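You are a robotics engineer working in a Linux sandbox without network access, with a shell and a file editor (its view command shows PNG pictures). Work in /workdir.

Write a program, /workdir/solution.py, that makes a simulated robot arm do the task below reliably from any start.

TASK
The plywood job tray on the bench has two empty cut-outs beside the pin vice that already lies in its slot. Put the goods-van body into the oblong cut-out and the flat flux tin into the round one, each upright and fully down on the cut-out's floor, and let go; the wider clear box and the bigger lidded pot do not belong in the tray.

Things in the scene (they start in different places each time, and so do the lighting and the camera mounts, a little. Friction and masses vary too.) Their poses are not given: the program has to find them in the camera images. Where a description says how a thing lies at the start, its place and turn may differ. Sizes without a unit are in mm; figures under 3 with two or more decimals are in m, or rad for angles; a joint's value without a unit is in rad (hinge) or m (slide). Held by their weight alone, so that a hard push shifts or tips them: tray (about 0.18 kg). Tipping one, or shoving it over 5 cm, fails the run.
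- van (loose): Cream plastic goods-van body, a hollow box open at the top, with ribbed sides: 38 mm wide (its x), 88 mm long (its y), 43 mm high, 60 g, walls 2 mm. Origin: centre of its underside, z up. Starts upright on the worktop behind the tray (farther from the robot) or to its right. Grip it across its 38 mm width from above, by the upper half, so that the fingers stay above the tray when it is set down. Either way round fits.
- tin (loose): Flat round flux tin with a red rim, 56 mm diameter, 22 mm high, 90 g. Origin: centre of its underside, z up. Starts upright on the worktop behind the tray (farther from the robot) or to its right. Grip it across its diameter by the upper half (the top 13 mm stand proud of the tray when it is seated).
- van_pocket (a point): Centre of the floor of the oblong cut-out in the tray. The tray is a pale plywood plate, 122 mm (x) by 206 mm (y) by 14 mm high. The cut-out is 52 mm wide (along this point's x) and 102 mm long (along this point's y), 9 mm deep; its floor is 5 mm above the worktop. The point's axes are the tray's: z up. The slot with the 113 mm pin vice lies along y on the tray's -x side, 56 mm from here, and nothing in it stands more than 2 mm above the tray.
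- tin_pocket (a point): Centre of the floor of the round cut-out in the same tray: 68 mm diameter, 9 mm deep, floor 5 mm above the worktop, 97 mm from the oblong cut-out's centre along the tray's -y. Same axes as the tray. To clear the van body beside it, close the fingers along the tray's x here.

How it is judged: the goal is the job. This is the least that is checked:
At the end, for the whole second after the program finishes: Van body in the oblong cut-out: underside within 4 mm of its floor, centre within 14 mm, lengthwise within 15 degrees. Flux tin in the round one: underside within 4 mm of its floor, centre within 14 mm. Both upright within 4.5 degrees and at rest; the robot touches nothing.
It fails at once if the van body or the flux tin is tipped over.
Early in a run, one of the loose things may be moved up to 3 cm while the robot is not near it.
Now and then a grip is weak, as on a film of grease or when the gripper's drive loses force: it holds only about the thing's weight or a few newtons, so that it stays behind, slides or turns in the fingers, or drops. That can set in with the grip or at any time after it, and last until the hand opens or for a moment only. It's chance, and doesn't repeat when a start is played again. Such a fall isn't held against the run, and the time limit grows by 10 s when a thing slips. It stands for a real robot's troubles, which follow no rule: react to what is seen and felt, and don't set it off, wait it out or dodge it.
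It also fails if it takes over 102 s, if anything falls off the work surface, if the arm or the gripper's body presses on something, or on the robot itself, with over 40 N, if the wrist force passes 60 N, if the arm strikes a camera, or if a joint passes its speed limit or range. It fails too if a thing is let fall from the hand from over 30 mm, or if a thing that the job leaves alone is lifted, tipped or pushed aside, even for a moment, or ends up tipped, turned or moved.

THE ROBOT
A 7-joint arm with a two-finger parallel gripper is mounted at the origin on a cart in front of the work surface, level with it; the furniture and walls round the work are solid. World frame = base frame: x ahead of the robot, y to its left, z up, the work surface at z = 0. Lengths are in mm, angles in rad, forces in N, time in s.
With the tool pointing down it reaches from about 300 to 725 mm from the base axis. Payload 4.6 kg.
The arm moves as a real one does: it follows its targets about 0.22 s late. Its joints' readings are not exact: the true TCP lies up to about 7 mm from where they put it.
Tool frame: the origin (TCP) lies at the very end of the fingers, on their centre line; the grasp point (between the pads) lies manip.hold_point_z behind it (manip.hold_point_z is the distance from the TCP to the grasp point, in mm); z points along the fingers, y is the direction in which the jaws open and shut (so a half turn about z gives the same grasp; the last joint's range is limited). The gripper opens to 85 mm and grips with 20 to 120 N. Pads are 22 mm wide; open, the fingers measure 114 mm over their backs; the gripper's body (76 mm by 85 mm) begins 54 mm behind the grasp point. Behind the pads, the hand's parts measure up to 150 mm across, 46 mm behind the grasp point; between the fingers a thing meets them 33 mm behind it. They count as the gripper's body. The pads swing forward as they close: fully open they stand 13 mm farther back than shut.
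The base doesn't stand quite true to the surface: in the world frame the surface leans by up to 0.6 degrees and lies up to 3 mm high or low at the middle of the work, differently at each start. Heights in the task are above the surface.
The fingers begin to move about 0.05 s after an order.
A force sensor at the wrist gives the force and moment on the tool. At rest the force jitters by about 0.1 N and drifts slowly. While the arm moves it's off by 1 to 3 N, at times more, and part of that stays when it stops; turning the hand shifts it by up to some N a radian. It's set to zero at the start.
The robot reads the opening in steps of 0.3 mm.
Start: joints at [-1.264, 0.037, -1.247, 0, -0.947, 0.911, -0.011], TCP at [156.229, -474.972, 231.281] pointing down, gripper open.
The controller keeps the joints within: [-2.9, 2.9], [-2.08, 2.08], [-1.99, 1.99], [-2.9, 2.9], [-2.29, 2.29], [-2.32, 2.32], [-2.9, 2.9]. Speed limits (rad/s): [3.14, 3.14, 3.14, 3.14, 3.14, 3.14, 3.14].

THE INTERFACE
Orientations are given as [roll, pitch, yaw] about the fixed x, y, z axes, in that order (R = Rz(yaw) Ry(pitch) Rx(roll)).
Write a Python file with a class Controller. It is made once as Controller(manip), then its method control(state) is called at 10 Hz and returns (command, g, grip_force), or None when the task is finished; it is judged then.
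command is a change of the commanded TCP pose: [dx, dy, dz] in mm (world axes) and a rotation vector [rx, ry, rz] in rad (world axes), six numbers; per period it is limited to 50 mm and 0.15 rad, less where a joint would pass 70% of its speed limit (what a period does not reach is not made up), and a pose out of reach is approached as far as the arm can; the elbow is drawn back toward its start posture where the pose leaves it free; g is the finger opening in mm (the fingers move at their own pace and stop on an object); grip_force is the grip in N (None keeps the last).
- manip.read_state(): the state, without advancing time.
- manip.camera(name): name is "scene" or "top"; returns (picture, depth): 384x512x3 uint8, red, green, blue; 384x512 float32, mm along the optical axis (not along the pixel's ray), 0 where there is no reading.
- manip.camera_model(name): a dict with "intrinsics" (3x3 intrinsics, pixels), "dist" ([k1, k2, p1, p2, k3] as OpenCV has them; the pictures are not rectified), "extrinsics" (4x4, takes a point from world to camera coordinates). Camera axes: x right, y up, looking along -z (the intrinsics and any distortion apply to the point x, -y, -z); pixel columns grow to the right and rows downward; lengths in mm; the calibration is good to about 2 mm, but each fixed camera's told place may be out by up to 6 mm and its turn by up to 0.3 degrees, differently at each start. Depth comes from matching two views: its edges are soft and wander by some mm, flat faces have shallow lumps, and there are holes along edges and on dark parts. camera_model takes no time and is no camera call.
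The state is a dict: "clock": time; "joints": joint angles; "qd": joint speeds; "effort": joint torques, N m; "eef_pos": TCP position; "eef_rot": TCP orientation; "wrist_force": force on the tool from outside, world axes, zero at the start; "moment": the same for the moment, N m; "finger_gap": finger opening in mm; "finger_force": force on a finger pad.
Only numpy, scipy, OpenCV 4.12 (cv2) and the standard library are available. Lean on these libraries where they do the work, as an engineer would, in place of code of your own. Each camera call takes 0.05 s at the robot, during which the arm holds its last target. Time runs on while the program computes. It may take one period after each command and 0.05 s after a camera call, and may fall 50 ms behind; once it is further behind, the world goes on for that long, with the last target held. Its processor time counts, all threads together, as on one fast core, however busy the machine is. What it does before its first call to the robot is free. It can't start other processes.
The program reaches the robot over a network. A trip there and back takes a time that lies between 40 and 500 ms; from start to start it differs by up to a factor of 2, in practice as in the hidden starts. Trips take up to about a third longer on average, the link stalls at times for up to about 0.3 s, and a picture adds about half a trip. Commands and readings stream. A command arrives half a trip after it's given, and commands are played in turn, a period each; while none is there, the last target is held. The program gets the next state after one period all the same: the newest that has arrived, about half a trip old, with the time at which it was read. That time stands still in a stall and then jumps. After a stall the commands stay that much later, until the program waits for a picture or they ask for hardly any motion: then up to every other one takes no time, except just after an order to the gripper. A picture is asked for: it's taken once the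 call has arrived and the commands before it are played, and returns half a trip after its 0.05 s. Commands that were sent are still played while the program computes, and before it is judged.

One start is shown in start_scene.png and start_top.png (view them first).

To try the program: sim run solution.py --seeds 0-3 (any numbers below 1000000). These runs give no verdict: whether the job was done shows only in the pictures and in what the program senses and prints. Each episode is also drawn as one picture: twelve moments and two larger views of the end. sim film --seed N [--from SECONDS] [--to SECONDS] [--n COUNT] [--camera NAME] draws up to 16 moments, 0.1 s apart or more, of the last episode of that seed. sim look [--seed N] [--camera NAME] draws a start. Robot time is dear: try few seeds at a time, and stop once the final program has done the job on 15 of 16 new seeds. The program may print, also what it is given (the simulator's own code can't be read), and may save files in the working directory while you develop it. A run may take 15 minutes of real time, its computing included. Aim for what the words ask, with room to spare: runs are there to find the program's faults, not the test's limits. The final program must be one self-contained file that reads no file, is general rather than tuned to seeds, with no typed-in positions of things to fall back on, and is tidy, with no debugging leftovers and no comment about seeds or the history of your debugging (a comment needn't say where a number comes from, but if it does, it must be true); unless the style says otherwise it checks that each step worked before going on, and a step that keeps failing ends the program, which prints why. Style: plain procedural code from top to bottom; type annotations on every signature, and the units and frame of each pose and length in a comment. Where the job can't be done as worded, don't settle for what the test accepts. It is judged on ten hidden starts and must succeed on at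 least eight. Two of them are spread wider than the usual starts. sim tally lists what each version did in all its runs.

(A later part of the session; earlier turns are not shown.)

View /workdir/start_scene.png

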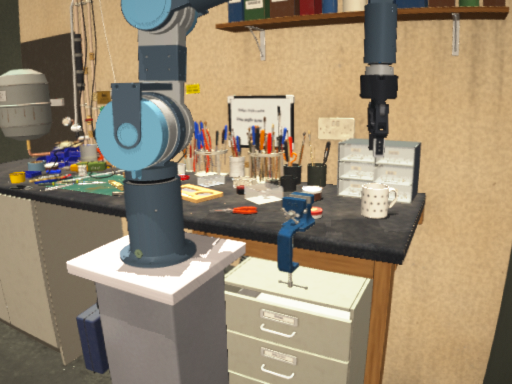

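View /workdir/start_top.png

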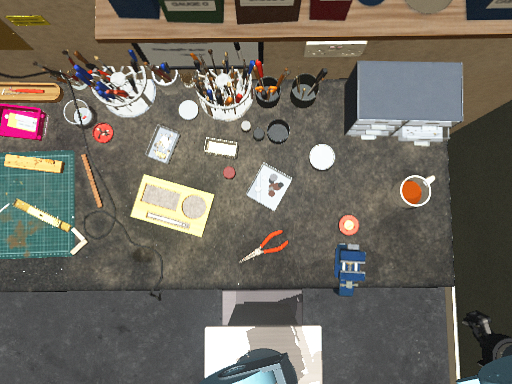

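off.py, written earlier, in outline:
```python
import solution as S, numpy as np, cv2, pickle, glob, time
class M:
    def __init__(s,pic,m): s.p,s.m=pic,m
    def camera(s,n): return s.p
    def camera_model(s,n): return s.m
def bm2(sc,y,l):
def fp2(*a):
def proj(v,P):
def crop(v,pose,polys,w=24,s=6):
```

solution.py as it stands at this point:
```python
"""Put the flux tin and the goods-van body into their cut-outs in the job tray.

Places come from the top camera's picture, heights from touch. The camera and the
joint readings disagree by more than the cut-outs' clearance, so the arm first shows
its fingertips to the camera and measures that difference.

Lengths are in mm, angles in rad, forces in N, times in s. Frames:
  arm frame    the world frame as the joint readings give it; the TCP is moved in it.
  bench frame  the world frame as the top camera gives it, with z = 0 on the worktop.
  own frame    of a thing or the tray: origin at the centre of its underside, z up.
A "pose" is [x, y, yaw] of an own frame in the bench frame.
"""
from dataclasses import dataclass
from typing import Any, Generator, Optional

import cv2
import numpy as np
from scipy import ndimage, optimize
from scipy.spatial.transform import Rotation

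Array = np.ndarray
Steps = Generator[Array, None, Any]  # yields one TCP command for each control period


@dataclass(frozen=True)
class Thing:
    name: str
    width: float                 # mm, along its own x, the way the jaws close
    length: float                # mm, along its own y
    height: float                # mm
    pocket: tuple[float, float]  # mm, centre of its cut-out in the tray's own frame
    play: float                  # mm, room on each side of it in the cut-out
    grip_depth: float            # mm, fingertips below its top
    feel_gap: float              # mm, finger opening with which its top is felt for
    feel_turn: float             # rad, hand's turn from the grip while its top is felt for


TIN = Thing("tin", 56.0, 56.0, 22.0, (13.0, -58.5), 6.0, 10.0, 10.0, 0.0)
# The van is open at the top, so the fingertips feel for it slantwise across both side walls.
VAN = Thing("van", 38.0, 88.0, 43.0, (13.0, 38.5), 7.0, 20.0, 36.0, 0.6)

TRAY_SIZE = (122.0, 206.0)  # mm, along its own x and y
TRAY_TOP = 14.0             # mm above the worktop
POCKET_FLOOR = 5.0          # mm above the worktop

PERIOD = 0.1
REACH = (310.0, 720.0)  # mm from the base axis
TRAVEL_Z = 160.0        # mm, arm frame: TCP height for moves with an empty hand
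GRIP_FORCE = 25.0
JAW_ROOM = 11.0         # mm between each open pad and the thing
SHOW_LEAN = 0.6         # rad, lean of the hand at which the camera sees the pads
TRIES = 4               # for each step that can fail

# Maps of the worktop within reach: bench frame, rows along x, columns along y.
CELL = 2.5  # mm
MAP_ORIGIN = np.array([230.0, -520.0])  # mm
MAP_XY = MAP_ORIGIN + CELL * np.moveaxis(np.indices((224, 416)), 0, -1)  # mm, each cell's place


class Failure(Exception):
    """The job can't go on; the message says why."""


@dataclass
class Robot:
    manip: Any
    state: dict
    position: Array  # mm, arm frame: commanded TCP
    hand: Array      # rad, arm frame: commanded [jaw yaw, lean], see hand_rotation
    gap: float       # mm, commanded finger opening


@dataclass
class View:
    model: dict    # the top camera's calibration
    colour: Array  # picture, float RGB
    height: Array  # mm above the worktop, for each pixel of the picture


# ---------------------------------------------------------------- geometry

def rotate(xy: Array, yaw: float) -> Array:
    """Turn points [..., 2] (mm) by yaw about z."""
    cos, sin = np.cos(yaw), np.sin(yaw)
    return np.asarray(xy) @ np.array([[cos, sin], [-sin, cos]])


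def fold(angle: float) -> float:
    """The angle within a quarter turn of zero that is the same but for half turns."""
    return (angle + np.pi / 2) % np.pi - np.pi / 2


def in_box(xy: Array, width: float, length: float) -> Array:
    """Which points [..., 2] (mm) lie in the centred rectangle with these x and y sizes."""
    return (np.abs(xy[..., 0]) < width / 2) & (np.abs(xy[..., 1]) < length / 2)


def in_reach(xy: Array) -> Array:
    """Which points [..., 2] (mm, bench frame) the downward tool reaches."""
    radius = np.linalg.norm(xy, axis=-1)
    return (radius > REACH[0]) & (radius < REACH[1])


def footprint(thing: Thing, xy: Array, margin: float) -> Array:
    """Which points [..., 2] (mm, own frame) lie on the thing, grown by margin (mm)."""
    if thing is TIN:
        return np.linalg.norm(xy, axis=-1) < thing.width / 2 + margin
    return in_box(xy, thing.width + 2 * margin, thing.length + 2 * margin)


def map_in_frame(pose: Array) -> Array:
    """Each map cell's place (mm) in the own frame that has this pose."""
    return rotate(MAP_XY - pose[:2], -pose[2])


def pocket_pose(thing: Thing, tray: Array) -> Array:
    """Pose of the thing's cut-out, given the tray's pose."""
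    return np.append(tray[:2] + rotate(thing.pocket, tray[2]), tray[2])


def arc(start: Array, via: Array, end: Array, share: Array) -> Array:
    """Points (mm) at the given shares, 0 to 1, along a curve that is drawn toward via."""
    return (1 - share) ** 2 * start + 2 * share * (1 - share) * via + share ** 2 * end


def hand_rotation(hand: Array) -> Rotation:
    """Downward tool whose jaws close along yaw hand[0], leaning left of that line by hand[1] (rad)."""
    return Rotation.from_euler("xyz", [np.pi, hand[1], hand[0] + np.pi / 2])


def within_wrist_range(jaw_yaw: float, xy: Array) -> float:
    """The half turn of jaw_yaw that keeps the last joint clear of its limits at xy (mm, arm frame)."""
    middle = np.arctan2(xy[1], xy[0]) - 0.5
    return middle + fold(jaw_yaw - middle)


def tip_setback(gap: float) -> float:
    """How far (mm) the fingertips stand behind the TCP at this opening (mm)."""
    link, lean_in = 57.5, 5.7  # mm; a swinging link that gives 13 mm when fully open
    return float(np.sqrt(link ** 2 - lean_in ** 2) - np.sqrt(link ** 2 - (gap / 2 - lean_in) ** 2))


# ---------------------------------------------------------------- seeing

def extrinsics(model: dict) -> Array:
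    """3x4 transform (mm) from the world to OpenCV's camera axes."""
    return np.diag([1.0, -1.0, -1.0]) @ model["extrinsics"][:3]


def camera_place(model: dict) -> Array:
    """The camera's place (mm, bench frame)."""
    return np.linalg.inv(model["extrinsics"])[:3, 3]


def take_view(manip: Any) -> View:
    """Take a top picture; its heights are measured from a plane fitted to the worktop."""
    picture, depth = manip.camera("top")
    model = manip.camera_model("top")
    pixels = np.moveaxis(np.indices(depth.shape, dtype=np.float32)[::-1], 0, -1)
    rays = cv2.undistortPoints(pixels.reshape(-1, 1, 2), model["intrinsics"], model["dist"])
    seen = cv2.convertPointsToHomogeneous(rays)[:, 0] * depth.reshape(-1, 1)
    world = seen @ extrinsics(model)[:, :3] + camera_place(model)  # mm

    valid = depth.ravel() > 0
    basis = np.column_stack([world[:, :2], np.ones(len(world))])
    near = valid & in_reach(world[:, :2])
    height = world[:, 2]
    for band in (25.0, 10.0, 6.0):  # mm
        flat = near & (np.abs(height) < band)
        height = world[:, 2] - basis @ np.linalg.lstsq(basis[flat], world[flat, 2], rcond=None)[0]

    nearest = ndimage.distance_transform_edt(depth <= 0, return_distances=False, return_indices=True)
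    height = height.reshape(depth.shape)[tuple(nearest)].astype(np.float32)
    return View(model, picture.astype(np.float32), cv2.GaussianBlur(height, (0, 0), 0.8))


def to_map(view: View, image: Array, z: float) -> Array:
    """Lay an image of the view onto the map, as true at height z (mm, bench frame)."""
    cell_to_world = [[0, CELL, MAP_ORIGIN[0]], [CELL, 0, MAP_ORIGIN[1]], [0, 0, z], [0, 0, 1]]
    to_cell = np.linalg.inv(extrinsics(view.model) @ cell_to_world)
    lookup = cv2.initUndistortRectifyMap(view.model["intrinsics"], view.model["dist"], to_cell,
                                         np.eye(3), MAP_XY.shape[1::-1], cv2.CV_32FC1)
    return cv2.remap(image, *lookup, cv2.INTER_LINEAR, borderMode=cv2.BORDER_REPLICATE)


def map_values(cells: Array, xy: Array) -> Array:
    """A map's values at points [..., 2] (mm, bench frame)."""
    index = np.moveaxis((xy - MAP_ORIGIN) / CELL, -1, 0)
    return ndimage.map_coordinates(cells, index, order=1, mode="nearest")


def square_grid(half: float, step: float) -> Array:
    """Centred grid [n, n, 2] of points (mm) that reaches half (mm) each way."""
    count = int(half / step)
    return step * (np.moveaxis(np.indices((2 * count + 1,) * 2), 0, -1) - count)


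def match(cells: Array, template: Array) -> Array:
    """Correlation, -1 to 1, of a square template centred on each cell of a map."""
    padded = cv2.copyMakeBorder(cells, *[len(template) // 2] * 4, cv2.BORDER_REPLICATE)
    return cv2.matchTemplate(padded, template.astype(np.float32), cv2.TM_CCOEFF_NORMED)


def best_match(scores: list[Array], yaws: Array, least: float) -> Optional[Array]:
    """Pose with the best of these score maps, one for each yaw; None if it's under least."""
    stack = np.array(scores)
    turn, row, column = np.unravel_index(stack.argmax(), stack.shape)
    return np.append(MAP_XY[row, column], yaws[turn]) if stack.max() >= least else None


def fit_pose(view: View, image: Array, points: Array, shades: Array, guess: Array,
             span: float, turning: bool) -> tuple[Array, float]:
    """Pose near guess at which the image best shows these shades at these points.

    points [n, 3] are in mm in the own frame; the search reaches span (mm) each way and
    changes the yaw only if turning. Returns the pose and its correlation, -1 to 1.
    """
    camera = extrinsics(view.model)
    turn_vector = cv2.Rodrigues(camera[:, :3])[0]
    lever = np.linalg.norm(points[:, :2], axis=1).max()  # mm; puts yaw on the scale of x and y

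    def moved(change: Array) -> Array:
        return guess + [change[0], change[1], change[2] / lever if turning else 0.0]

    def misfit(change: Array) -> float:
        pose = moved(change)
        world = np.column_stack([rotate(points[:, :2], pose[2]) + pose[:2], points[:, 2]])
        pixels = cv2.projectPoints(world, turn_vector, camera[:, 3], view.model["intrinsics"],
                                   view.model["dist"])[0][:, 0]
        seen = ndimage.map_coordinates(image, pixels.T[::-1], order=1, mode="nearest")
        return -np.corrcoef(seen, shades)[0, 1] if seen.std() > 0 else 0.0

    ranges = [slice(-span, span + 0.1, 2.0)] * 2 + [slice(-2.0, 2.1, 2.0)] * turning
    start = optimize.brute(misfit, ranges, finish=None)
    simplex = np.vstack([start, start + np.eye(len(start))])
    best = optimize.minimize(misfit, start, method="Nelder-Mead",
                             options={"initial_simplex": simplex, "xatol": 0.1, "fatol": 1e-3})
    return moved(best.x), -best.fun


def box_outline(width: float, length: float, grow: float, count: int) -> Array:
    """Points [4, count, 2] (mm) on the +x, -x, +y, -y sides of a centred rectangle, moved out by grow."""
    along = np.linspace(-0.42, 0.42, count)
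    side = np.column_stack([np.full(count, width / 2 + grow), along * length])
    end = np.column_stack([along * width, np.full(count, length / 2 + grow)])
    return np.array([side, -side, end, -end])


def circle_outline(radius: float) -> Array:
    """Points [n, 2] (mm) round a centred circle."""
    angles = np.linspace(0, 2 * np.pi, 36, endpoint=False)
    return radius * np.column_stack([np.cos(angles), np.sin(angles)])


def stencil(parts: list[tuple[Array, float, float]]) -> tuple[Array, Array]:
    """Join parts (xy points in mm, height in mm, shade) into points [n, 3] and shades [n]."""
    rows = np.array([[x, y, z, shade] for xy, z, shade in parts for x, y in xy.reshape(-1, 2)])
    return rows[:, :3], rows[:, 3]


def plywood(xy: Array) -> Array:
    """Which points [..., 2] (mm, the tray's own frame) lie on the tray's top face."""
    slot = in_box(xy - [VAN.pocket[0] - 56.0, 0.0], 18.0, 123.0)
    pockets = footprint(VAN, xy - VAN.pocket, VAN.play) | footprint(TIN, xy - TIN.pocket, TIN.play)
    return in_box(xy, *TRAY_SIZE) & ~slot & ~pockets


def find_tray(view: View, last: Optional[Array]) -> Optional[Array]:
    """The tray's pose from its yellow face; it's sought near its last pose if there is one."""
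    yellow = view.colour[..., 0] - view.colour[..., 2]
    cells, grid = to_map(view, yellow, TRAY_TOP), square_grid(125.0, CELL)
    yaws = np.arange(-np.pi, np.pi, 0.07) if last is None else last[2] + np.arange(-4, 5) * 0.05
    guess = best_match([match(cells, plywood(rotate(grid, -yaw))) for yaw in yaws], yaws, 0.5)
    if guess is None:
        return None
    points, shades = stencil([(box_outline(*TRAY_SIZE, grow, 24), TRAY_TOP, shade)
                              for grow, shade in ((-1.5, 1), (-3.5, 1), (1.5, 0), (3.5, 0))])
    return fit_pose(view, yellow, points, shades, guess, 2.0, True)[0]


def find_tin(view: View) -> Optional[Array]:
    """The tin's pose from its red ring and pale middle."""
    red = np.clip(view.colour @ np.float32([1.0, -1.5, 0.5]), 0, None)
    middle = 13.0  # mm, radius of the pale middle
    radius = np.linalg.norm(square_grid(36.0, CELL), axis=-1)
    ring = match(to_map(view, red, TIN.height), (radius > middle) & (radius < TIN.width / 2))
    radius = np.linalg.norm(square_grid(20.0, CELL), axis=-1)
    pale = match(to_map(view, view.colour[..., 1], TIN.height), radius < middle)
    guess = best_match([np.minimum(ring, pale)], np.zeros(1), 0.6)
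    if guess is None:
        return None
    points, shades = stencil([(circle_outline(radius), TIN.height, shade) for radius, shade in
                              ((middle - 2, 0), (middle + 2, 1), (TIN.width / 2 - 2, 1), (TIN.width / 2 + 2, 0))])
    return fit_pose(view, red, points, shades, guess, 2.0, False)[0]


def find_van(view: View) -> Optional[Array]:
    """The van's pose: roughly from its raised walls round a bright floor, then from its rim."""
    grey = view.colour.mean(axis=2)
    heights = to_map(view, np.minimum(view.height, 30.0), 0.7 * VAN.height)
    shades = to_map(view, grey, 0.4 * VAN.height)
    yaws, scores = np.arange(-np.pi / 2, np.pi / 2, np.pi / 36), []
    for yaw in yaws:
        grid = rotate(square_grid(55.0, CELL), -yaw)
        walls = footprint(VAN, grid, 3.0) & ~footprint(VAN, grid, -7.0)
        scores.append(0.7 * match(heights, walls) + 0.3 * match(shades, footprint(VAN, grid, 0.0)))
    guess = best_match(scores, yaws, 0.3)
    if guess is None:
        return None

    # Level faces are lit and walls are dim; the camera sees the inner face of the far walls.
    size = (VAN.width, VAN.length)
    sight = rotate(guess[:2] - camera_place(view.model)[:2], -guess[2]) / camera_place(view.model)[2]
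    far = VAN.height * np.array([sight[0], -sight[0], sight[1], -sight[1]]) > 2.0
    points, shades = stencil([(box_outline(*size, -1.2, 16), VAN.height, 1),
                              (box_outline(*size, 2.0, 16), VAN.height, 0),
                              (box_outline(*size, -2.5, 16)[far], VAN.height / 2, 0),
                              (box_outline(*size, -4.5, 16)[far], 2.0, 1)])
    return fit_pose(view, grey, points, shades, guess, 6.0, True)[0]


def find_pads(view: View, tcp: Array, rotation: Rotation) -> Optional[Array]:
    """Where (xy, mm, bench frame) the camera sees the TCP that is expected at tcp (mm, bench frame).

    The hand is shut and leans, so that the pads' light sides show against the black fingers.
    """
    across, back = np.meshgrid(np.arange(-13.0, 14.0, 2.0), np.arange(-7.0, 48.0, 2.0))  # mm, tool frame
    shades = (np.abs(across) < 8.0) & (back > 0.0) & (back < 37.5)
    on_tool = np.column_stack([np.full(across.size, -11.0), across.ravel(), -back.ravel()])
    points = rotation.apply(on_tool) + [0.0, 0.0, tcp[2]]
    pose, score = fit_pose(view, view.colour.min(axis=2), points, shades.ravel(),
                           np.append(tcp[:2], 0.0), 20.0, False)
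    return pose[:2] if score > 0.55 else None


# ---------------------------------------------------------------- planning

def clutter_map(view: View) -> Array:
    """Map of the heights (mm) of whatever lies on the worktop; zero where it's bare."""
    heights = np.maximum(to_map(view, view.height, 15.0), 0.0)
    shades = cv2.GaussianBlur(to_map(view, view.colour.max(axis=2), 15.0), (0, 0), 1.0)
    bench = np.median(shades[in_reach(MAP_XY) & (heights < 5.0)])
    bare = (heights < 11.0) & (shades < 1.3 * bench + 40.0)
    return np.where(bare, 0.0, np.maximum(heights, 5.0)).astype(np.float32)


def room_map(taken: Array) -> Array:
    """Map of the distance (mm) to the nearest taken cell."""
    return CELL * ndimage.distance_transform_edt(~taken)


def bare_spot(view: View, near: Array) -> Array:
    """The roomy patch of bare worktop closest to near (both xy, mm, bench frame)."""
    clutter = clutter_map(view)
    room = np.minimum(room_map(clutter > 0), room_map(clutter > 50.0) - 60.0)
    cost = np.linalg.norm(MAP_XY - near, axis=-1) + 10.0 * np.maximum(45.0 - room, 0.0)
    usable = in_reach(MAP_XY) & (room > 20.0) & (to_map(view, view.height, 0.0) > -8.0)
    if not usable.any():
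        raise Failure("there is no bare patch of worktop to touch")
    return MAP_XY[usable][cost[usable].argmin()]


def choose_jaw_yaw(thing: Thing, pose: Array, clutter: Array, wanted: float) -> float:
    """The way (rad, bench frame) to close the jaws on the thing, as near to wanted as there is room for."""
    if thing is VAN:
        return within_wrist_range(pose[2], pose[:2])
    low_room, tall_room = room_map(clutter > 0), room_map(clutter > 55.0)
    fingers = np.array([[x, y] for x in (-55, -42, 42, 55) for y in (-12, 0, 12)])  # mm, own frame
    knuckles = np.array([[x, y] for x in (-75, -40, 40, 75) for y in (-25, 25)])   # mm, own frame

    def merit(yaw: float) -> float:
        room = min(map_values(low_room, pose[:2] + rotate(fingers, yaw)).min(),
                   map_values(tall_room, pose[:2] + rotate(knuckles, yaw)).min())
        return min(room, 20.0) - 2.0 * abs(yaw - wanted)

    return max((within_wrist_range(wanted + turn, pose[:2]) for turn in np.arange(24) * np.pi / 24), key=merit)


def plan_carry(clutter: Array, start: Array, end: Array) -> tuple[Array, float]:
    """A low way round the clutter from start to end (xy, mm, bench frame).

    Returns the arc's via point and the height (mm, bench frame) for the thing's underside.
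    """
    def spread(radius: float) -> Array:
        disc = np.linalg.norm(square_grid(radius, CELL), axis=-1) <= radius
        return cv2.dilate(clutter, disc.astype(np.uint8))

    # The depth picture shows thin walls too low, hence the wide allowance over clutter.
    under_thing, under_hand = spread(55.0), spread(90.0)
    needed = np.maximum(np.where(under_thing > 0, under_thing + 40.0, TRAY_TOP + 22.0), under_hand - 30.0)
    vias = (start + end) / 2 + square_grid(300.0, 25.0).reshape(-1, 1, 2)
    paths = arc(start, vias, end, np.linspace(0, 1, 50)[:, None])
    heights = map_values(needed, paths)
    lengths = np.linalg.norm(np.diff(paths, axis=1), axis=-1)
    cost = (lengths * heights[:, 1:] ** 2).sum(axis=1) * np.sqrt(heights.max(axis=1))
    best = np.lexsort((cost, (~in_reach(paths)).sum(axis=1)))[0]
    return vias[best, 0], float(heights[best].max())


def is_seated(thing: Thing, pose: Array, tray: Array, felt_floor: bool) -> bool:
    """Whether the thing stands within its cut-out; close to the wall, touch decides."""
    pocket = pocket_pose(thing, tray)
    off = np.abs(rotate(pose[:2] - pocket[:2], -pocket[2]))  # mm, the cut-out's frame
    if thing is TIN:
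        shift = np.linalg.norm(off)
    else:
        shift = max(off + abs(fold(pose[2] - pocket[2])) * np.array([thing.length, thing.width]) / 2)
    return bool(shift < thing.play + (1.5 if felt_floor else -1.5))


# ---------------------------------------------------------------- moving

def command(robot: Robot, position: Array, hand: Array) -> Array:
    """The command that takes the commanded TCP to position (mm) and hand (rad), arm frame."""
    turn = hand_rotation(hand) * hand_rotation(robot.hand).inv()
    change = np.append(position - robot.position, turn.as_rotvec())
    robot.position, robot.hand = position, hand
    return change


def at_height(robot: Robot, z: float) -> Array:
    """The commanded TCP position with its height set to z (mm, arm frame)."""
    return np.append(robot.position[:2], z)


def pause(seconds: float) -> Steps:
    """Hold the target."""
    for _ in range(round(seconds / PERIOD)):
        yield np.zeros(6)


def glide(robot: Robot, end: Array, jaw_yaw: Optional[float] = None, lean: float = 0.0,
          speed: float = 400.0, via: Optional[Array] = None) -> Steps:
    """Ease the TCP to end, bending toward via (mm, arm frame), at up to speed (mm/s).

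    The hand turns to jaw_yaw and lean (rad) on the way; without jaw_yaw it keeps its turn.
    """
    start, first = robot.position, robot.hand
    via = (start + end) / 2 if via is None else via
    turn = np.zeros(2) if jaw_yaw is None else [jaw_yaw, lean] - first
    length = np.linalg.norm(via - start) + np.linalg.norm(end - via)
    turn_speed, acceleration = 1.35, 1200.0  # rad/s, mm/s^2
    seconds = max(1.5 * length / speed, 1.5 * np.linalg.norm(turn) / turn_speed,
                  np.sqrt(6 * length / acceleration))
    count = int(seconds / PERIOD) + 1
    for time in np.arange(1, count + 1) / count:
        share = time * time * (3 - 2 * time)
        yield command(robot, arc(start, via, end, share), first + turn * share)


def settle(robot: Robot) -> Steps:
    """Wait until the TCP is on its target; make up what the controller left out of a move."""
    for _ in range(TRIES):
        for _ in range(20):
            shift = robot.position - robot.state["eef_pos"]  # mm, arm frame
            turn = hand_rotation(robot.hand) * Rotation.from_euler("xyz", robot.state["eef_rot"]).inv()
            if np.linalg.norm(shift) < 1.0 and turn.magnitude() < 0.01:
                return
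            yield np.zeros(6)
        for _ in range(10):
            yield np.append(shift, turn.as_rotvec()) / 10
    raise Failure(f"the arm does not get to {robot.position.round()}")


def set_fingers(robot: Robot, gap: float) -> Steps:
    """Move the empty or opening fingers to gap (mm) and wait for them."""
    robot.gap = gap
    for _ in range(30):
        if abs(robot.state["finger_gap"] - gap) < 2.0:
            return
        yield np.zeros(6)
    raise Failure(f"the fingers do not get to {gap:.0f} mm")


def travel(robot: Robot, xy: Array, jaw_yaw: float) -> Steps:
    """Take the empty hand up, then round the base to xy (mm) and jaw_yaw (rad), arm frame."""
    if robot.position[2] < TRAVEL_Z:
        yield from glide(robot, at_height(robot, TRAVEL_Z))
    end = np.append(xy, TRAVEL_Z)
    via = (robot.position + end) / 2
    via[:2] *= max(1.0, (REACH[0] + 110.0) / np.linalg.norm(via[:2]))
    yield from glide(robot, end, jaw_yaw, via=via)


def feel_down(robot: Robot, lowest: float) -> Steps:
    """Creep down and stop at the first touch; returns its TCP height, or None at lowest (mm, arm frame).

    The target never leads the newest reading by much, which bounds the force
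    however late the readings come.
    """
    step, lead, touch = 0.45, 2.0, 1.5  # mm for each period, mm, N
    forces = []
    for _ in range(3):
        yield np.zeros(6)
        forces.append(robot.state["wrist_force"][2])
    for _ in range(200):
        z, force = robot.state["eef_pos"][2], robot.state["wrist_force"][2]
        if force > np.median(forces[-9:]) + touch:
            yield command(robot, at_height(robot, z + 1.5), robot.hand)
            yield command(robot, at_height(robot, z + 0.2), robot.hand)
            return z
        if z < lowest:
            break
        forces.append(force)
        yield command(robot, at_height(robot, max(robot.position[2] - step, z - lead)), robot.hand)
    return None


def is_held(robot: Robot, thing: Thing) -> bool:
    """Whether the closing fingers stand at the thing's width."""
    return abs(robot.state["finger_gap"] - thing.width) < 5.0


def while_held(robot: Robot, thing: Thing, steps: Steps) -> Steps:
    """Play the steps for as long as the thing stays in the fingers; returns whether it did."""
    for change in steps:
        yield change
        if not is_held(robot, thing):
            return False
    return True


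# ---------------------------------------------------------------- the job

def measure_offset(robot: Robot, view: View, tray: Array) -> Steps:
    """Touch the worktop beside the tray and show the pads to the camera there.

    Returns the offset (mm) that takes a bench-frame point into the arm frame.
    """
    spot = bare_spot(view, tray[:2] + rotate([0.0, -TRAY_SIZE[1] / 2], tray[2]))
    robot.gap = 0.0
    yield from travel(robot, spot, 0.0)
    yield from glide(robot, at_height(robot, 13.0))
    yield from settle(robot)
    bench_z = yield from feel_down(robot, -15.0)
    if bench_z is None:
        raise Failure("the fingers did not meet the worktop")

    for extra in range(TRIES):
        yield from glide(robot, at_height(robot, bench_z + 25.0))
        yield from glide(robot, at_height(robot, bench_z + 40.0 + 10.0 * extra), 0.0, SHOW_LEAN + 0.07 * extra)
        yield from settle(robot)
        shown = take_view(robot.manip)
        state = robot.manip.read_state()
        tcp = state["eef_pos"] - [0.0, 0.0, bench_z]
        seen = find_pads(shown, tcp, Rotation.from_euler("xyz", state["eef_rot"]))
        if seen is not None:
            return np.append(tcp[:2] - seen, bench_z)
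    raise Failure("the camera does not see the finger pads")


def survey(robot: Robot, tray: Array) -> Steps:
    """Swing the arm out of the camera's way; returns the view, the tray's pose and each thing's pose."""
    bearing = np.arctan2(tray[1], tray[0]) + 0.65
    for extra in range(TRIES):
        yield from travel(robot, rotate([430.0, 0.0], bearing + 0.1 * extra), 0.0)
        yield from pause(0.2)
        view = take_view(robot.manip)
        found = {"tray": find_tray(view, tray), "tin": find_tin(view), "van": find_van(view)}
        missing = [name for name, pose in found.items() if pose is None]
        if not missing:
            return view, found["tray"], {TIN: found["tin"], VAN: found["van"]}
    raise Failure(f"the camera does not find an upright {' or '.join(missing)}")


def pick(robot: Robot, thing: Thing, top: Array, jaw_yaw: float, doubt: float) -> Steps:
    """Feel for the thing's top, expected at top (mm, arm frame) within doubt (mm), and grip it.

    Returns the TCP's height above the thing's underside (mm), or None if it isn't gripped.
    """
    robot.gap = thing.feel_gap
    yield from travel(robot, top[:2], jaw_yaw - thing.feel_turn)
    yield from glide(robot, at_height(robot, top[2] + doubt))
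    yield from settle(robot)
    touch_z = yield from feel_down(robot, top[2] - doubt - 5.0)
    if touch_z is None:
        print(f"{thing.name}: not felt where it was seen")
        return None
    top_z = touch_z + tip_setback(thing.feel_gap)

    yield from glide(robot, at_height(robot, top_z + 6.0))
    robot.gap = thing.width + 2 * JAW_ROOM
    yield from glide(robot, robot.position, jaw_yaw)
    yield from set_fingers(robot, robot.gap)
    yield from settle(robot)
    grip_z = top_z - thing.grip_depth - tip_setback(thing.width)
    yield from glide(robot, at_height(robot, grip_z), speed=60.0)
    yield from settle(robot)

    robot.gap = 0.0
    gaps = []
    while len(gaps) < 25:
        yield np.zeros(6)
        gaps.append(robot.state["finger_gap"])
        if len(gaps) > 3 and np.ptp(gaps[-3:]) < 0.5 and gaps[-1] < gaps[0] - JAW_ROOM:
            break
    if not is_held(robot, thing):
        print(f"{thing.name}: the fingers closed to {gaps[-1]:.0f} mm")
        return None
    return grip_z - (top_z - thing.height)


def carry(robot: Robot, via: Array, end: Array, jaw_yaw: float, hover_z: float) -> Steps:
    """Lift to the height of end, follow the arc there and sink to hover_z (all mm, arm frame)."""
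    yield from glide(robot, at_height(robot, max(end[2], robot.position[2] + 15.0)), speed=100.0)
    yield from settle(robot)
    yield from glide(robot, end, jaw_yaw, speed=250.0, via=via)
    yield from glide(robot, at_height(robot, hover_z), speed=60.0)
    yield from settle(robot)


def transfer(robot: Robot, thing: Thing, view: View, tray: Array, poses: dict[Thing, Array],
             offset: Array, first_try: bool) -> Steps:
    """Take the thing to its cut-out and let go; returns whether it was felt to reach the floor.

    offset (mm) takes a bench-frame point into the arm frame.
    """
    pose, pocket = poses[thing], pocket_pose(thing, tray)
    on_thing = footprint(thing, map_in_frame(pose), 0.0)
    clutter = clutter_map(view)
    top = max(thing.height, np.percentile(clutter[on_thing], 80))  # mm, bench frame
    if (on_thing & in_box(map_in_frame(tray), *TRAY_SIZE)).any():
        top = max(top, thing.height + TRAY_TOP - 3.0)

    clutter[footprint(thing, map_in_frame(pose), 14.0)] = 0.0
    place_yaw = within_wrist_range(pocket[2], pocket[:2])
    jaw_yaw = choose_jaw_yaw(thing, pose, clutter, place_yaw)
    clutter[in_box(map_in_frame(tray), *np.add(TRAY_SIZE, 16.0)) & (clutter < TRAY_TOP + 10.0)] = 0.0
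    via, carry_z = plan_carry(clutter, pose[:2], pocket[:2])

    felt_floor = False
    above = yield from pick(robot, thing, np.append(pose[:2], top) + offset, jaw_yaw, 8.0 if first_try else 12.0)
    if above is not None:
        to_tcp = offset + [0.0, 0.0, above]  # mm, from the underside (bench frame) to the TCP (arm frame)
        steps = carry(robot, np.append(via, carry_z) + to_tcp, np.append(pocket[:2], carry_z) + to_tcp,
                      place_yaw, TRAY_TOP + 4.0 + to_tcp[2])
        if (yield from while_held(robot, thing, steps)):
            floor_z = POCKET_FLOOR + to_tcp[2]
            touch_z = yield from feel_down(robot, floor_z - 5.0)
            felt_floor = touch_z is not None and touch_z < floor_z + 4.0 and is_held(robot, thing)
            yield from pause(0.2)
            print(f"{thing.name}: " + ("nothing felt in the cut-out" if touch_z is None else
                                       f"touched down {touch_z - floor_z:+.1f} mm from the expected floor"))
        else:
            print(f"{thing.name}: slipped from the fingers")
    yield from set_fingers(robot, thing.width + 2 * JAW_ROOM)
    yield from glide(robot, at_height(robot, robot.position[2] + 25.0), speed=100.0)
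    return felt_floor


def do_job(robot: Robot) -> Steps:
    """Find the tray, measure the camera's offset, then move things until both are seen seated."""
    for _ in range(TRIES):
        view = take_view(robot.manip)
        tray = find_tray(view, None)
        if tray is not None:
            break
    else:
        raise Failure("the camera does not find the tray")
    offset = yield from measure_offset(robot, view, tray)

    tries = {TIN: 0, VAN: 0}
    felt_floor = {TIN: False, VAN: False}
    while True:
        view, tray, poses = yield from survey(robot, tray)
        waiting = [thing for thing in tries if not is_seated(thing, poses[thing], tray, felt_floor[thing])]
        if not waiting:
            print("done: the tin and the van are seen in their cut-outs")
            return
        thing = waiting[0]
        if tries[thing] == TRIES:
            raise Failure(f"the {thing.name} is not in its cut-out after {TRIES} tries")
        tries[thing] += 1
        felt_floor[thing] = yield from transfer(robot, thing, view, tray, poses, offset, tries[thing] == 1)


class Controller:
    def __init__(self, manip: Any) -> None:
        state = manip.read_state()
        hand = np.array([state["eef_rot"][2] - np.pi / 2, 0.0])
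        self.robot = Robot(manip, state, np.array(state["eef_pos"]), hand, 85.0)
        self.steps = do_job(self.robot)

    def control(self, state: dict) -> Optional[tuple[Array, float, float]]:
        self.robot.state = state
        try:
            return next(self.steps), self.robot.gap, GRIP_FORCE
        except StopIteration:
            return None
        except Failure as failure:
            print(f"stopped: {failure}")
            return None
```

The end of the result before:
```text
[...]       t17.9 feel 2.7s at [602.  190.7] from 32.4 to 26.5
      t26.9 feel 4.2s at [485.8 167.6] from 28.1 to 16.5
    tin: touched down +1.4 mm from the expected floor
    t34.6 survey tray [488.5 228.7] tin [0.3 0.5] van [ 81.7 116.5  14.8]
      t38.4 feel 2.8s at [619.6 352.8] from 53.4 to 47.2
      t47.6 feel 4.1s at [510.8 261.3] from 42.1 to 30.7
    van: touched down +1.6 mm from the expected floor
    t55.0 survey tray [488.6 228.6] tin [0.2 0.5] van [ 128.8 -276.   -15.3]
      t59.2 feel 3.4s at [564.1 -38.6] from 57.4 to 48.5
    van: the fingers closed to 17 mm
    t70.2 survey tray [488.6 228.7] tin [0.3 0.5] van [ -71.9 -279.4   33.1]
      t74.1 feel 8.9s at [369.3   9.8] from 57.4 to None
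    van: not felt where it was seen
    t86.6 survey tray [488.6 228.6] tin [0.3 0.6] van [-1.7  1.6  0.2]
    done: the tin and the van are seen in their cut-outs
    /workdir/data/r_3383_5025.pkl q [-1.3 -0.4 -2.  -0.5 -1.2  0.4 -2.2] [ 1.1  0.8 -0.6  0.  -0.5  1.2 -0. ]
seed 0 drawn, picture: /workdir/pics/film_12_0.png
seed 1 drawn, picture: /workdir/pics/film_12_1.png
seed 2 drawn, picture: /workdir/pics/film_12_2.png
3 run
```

```bash
cd /workdir; cat > v2.py <<'E'
from off import *
from scipy.spatial.transform import Rotation as Ro
import sys
out=[]
for f in sorted(glob.glob('data/r_*.pkl'))[:4] if len(sys.argv)<2 else sys.argv[1:]:
    L=pickle.load(open(f,'rb'))
    i,t,q,x=L['pads'][-1]; v=S.take_view(M(*L['pics'][i][:2])); info.clear(); x=S.find_pads(v,t,Ro.from_quat(q)); print(f,info)
    P=Ro.from_quat(q).apply([[-11,8,0],[-11,-8,0],[-11,-8,-37.5],[-11,8,-37.5]])+[0,0,t[2]]
    row=[crop(v,np.r_[x,0],[(P[:,:2],P[:,2])],24,8)]
    i,tr,tin,van=L['surv'][2]; v=S.take_view(M(*L['pics'][i][:2]))
    row.append(crop(v,S.pocket_pose(S.VAN,tr),[],24,8))
    v2=S.View(v.model,cv2.applyColorMap(np.clip(v.height*6,0,255).astype(np.uint8),cv2.COLORMAP_TURBO)[...,::-1],None)
    row.append(crop(v2,S.pocket_pose(S.VAN,tr),[],24,8))
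    row.append(v.colour[...,::-1].astype(np.uint8))
    out.append(np.hstack(row))
cv2.imwrite('pics/z.png',np.vstack(out))
E
python3 v2.py
```

View /workdir/pics/z.png

```text
data/r_2314_4860.pkl ['f0.89 d[-8.1  5.8]']
data/r_2995_5194.pkl ['f0.90 d[-0.6  0.5]']
data/r_3383_5025.pkl ['f0.89 d[0.3 1.2]']
```

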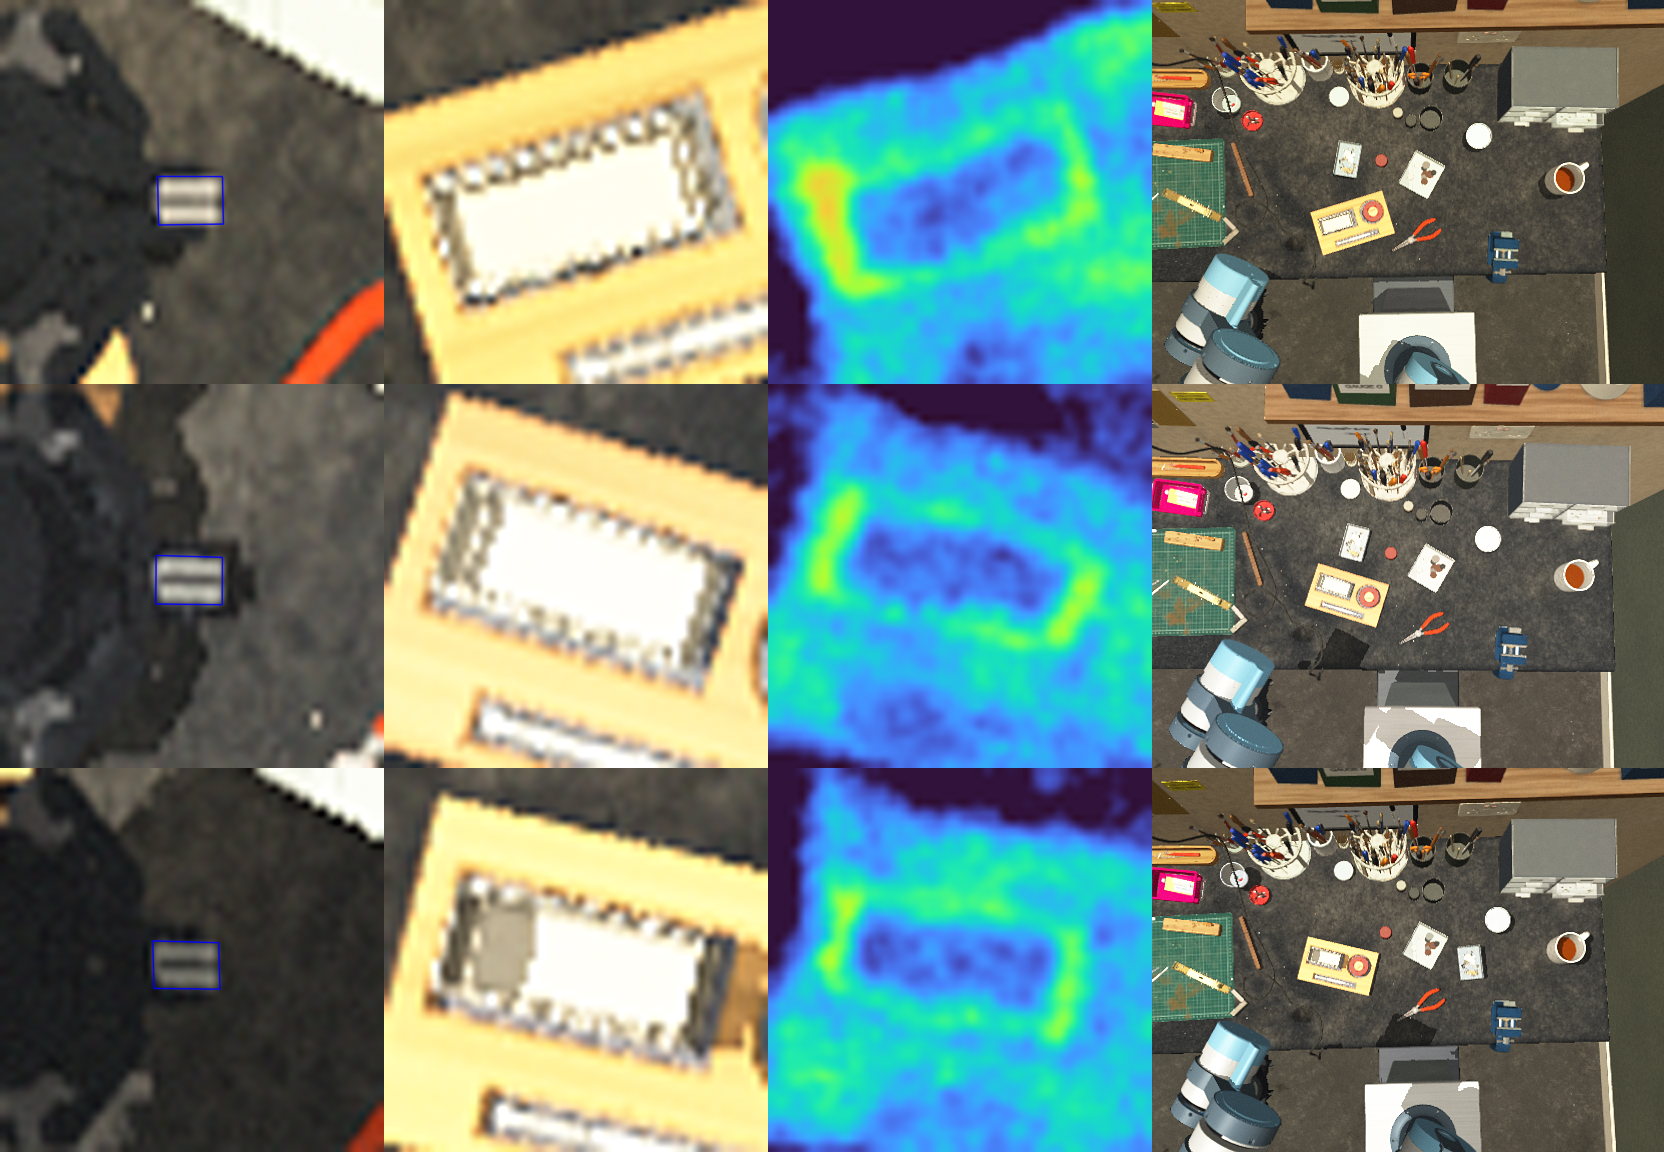

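```bash
cd /workdir; cat > kin.py <<'E'
import numpy as np,pickle,glob
from scipy.spatial.transform import Rotation as Ro
np.set_printoptions(precision=2,suppress=True,linewidth=200)
AX=np.array([[0,0,1],[0,1,0],[0,-1,0],[0,0,1],[0,-1,0],[0,1,0],[0,0,1.]])
L=pickle.load(open('data/r_2314_4860.pkl','rb'))
st=[l[0] for l in L['log']][::3]
Q=np.array([s['joints'] for s in st]);P=np.array([s['eef_pos'] for s in st])
def rots(q):
    R=np.eye(3);o=[R]
    for a,x in zip(AX,q): R=R@Ro.from_rotvec(a*x).as_matrix();o.append(R)
    return o
print([ (rots(s['joints'])[-1].T@Ro.from_euler('xyz',s['eef_rot']).as_matrix()).round(2).ravel() for s in st[::100]])
A=np.vstack([np.hstack(rots(q)) for q in Q]);x=np.linalg.lstsq(A,P.ravel(),rcond=1e-6)[0];print(x.reshape(-1,3),np.abs(A@x-P.ravel()).max())
fk=lambda q:np.hstack(rots(q))@x
J=lambda q:np.array([(fk(q+1e-5*e)-fk(q))/1e-5 for e in np.eye(7)]).T
near=lambda t:min((l[0] for l in L['log']),key=lambda s:abs(s['clock']-t))
lean=L['pics'][1][2];vert=near(8);tin=near(22);pl=near(35);van=near(46);plv=near(58)
sg=0.002
for n,a,b in (('abs',vert,None),('lean',lean,vert),('tin',tin,pl),('van',van,plv),('spot',vert,plv)):
    D=J(a['joints'])-(J(b['joints']) if b else 0);print(n,a['eef_pos'],sg*np.linalg.norm(D,axis=1),D[1])
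E
python3 kin.py
```

```text
[array([-1.,  0.,  0., -0., -1., -0.,  0.,  0.,  1.]), array([-1.,  0.,  0., -0., -1.,  0.,  0.,  0.,  1.]), array([-1.,  0.,  0., -0., -1.,  0.,  0.,  0.,  1.]), array([-1.,  0.,  0., -0., -1.,  0., -0.,  0.,  1.])]
[[ -0.     0.   147.65]
 [  0.     4.28 147.64]
 [  0.     4.28 277.35]
 [ -0.     4.28 197.93]
 [  0.    -2.4  197.93]
 [ -0.    -2.4  139.3 ]
 [ -0.    -2.4  183.89]
 [ -0.    -0.   183.89]] 1.0231815394945443e-12
abs [440.02  34.84   6.57] [1.76 1.29 1.27] [440.02 -19.13  37.49 468.74  32.54 -24.37   0.  ]
lean [440.19  35.    43.29] [0.65 0.88 0.64] [   0.17 -121.82  254.69 -156.84  252.72 -157.13    0.  ]
tin [ 579.13 -312.03   25.99] [1.13 1.27 0.42] [ 142.41  200.23 -379.96  -60.96 -346.18  270.66    0.  ]
van [583.67 274.12  46.24] [0.16 0.36 0.38] [173.54  15.59 -42.37  -9.1  -27.64  12.57   0.  ]
spot [440.02  34.84   6.57] [0.56 0.67 0.05] [  29.9   100.37 -207.2    47.79 -187.28  141.63    0.  ]
```

```bash
cd /workdir; python3 - <<'E'
s=open('solution.py').read()
def R(a,b,n=1):
    global s
    assert s.count(a)==n,(a,s.count(a)); s=s.replace(a,b)
R('''def find_van(view: View) -> Optional[Array]:
    """The van's pose: roughly from its raised walls round a bright floor, then from its rim."""
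    grey = view.colour.mean(axis=2)
    heights = to_map(view, np.minimum(view.height, 30.0), 0.7 * VAN.height)
    shades = to_map(view, grey, 0.4 * VAN.height)
''','''def find_van(view: View, tray: Array) -> Optional[Array]:
    """The van's pose: roughly from its raised walls round a white floor, then from its rim."""
    grey = view.colour.mean(axis=2)
    yellow = np.clip(view.colour[..., 0] - view.colour[..., 2] - 25.0, 0, None)
    shades = to_map(view, np.maximum(grey - 3.0 * yellow, np.median(grey)), 0.4 * VAN.height)
    # The tray's own relief is taken out, so that the van looks the same in it as beside it.
    on_tray = map_in_frame(tray)
    relief = POCKET_FLOOR * in_box(on_tray, *TRAY_SIZE) + (TRAY_TOP - POCKET_FLOOR) * plywood(on_tray)
    heights = to_map(view, view.height, 0.6 * VAN.height) - cv2.GaussianBlur(relief, (0, 0), 2.0)
    heights = np.clip(heights, 0.0, 20.0).astype(np.float32)
''')
R("0.7 * match(heights, walls) + 0.3 * match(shades","0.6 * match(heights, walls) + 0.4 * match(shades")
R("find_van(view)}","find_van(view, tray)}")
open('solution.py','w').write(s)
E
cat > v3.py <<'E'
from off import *
import sys
out=[]
for f in sorted(glob.glob('data/r_*.pkl')) if len(sys.argv)<2 else sys.argv[1:]:
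    L=pickle.load(open(f,'rb'))
    for i,tr,tin,van in L['surv']:
        v=S.take_view(M(*L['pics'][i][:2])); info.clear(); p=S.find_van(v,tr)
        if p is None: print(f,i,None,info); continue
        e=np.r_[S.rotate(p[:2]-S.pocket_pose(S.VAN,tr)[:2],-tr[2]),np.degrees(S.fold(p[2]-tr[2]))]
        print(f,i,e,info)
        if np.linalg.norm(e[:2])<80: out.append(crop(v,p,[(B(38,88),43),(B(38,88),5)],24,8))
while len(out)%4: out.append(out[0]*0)
cv2.imwrite('pics/z.png',np.vstack([np.hstack(out[i:i+4]) for i in range(0,len(out),4)]))
E
python3 v3.py
```

View /workdir/pics/z.png

```text
data/r_2314_4860.pkl 2 [183.41  10.46 -12.05] ['m0.75/0.48', 'f0.72 d[ 0.6 -4.9]']
data/r_2314_4860.pkl 3 [183.42  10.42 -11.99] ['m0.75/0.49', 'f0.72 d[ 0.6 -4.9]']
data/r_2314_4860.pkl 4 [ 0.7   1.99 -0.81] ['m0.74/0.49', 'f0.63 d[-0.3 -0.6]']
data/r_2314_4860.pkl 5 [ 0.69  1.96 -0.78] ['m0.73/0.50', 'f0.63 d[-0.3 -0.6]']
data/r_2995_5194.pkl 2 [ 91.94 159.67  27.33] ['m0.80/0.49', 'f0.75 d[-0.4 -2. ]']
data/r_2995_5194.pkl 3 [ 91.85 159.64  27.33] ['m0.81/0.50', 'f0.75 d[-2.9 -2. ]']
data/r_2995_5194.pkl 4 [0.06 2.79 1.42] ['m0.79/0.48', 'f0.46 d[-1.5 -0.3]']
data/r_3383_5025.pkl 2 [ 81.67 116.39  14.78] ['m0.72/0.50', 'f0.76 d[-5.2 -3.5]']
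data/r_3383_5025.pkl 3 [ 81.63 116.45  14.9 ] ['m0.72/0.47', 'f0.76 d[-2.6 -3.5]']
data/r_3383_5025.pkl 4 [-1.64  1.58 -0.21] ['m0.76/0.49', 'f0.49 d[-5.1 -0.6]']
data/r_3383_5025.pkl 5 [-1.49  1.59 -0.02] ['m0.73/0.47', 'f0.49 d[-2.5  1.9]']
data/r_3383_5025.pkl 6 [-1.67  1.64  0.19] ['m0.74/0.46', 'f0.49 d[-2.6  2. ]']
```

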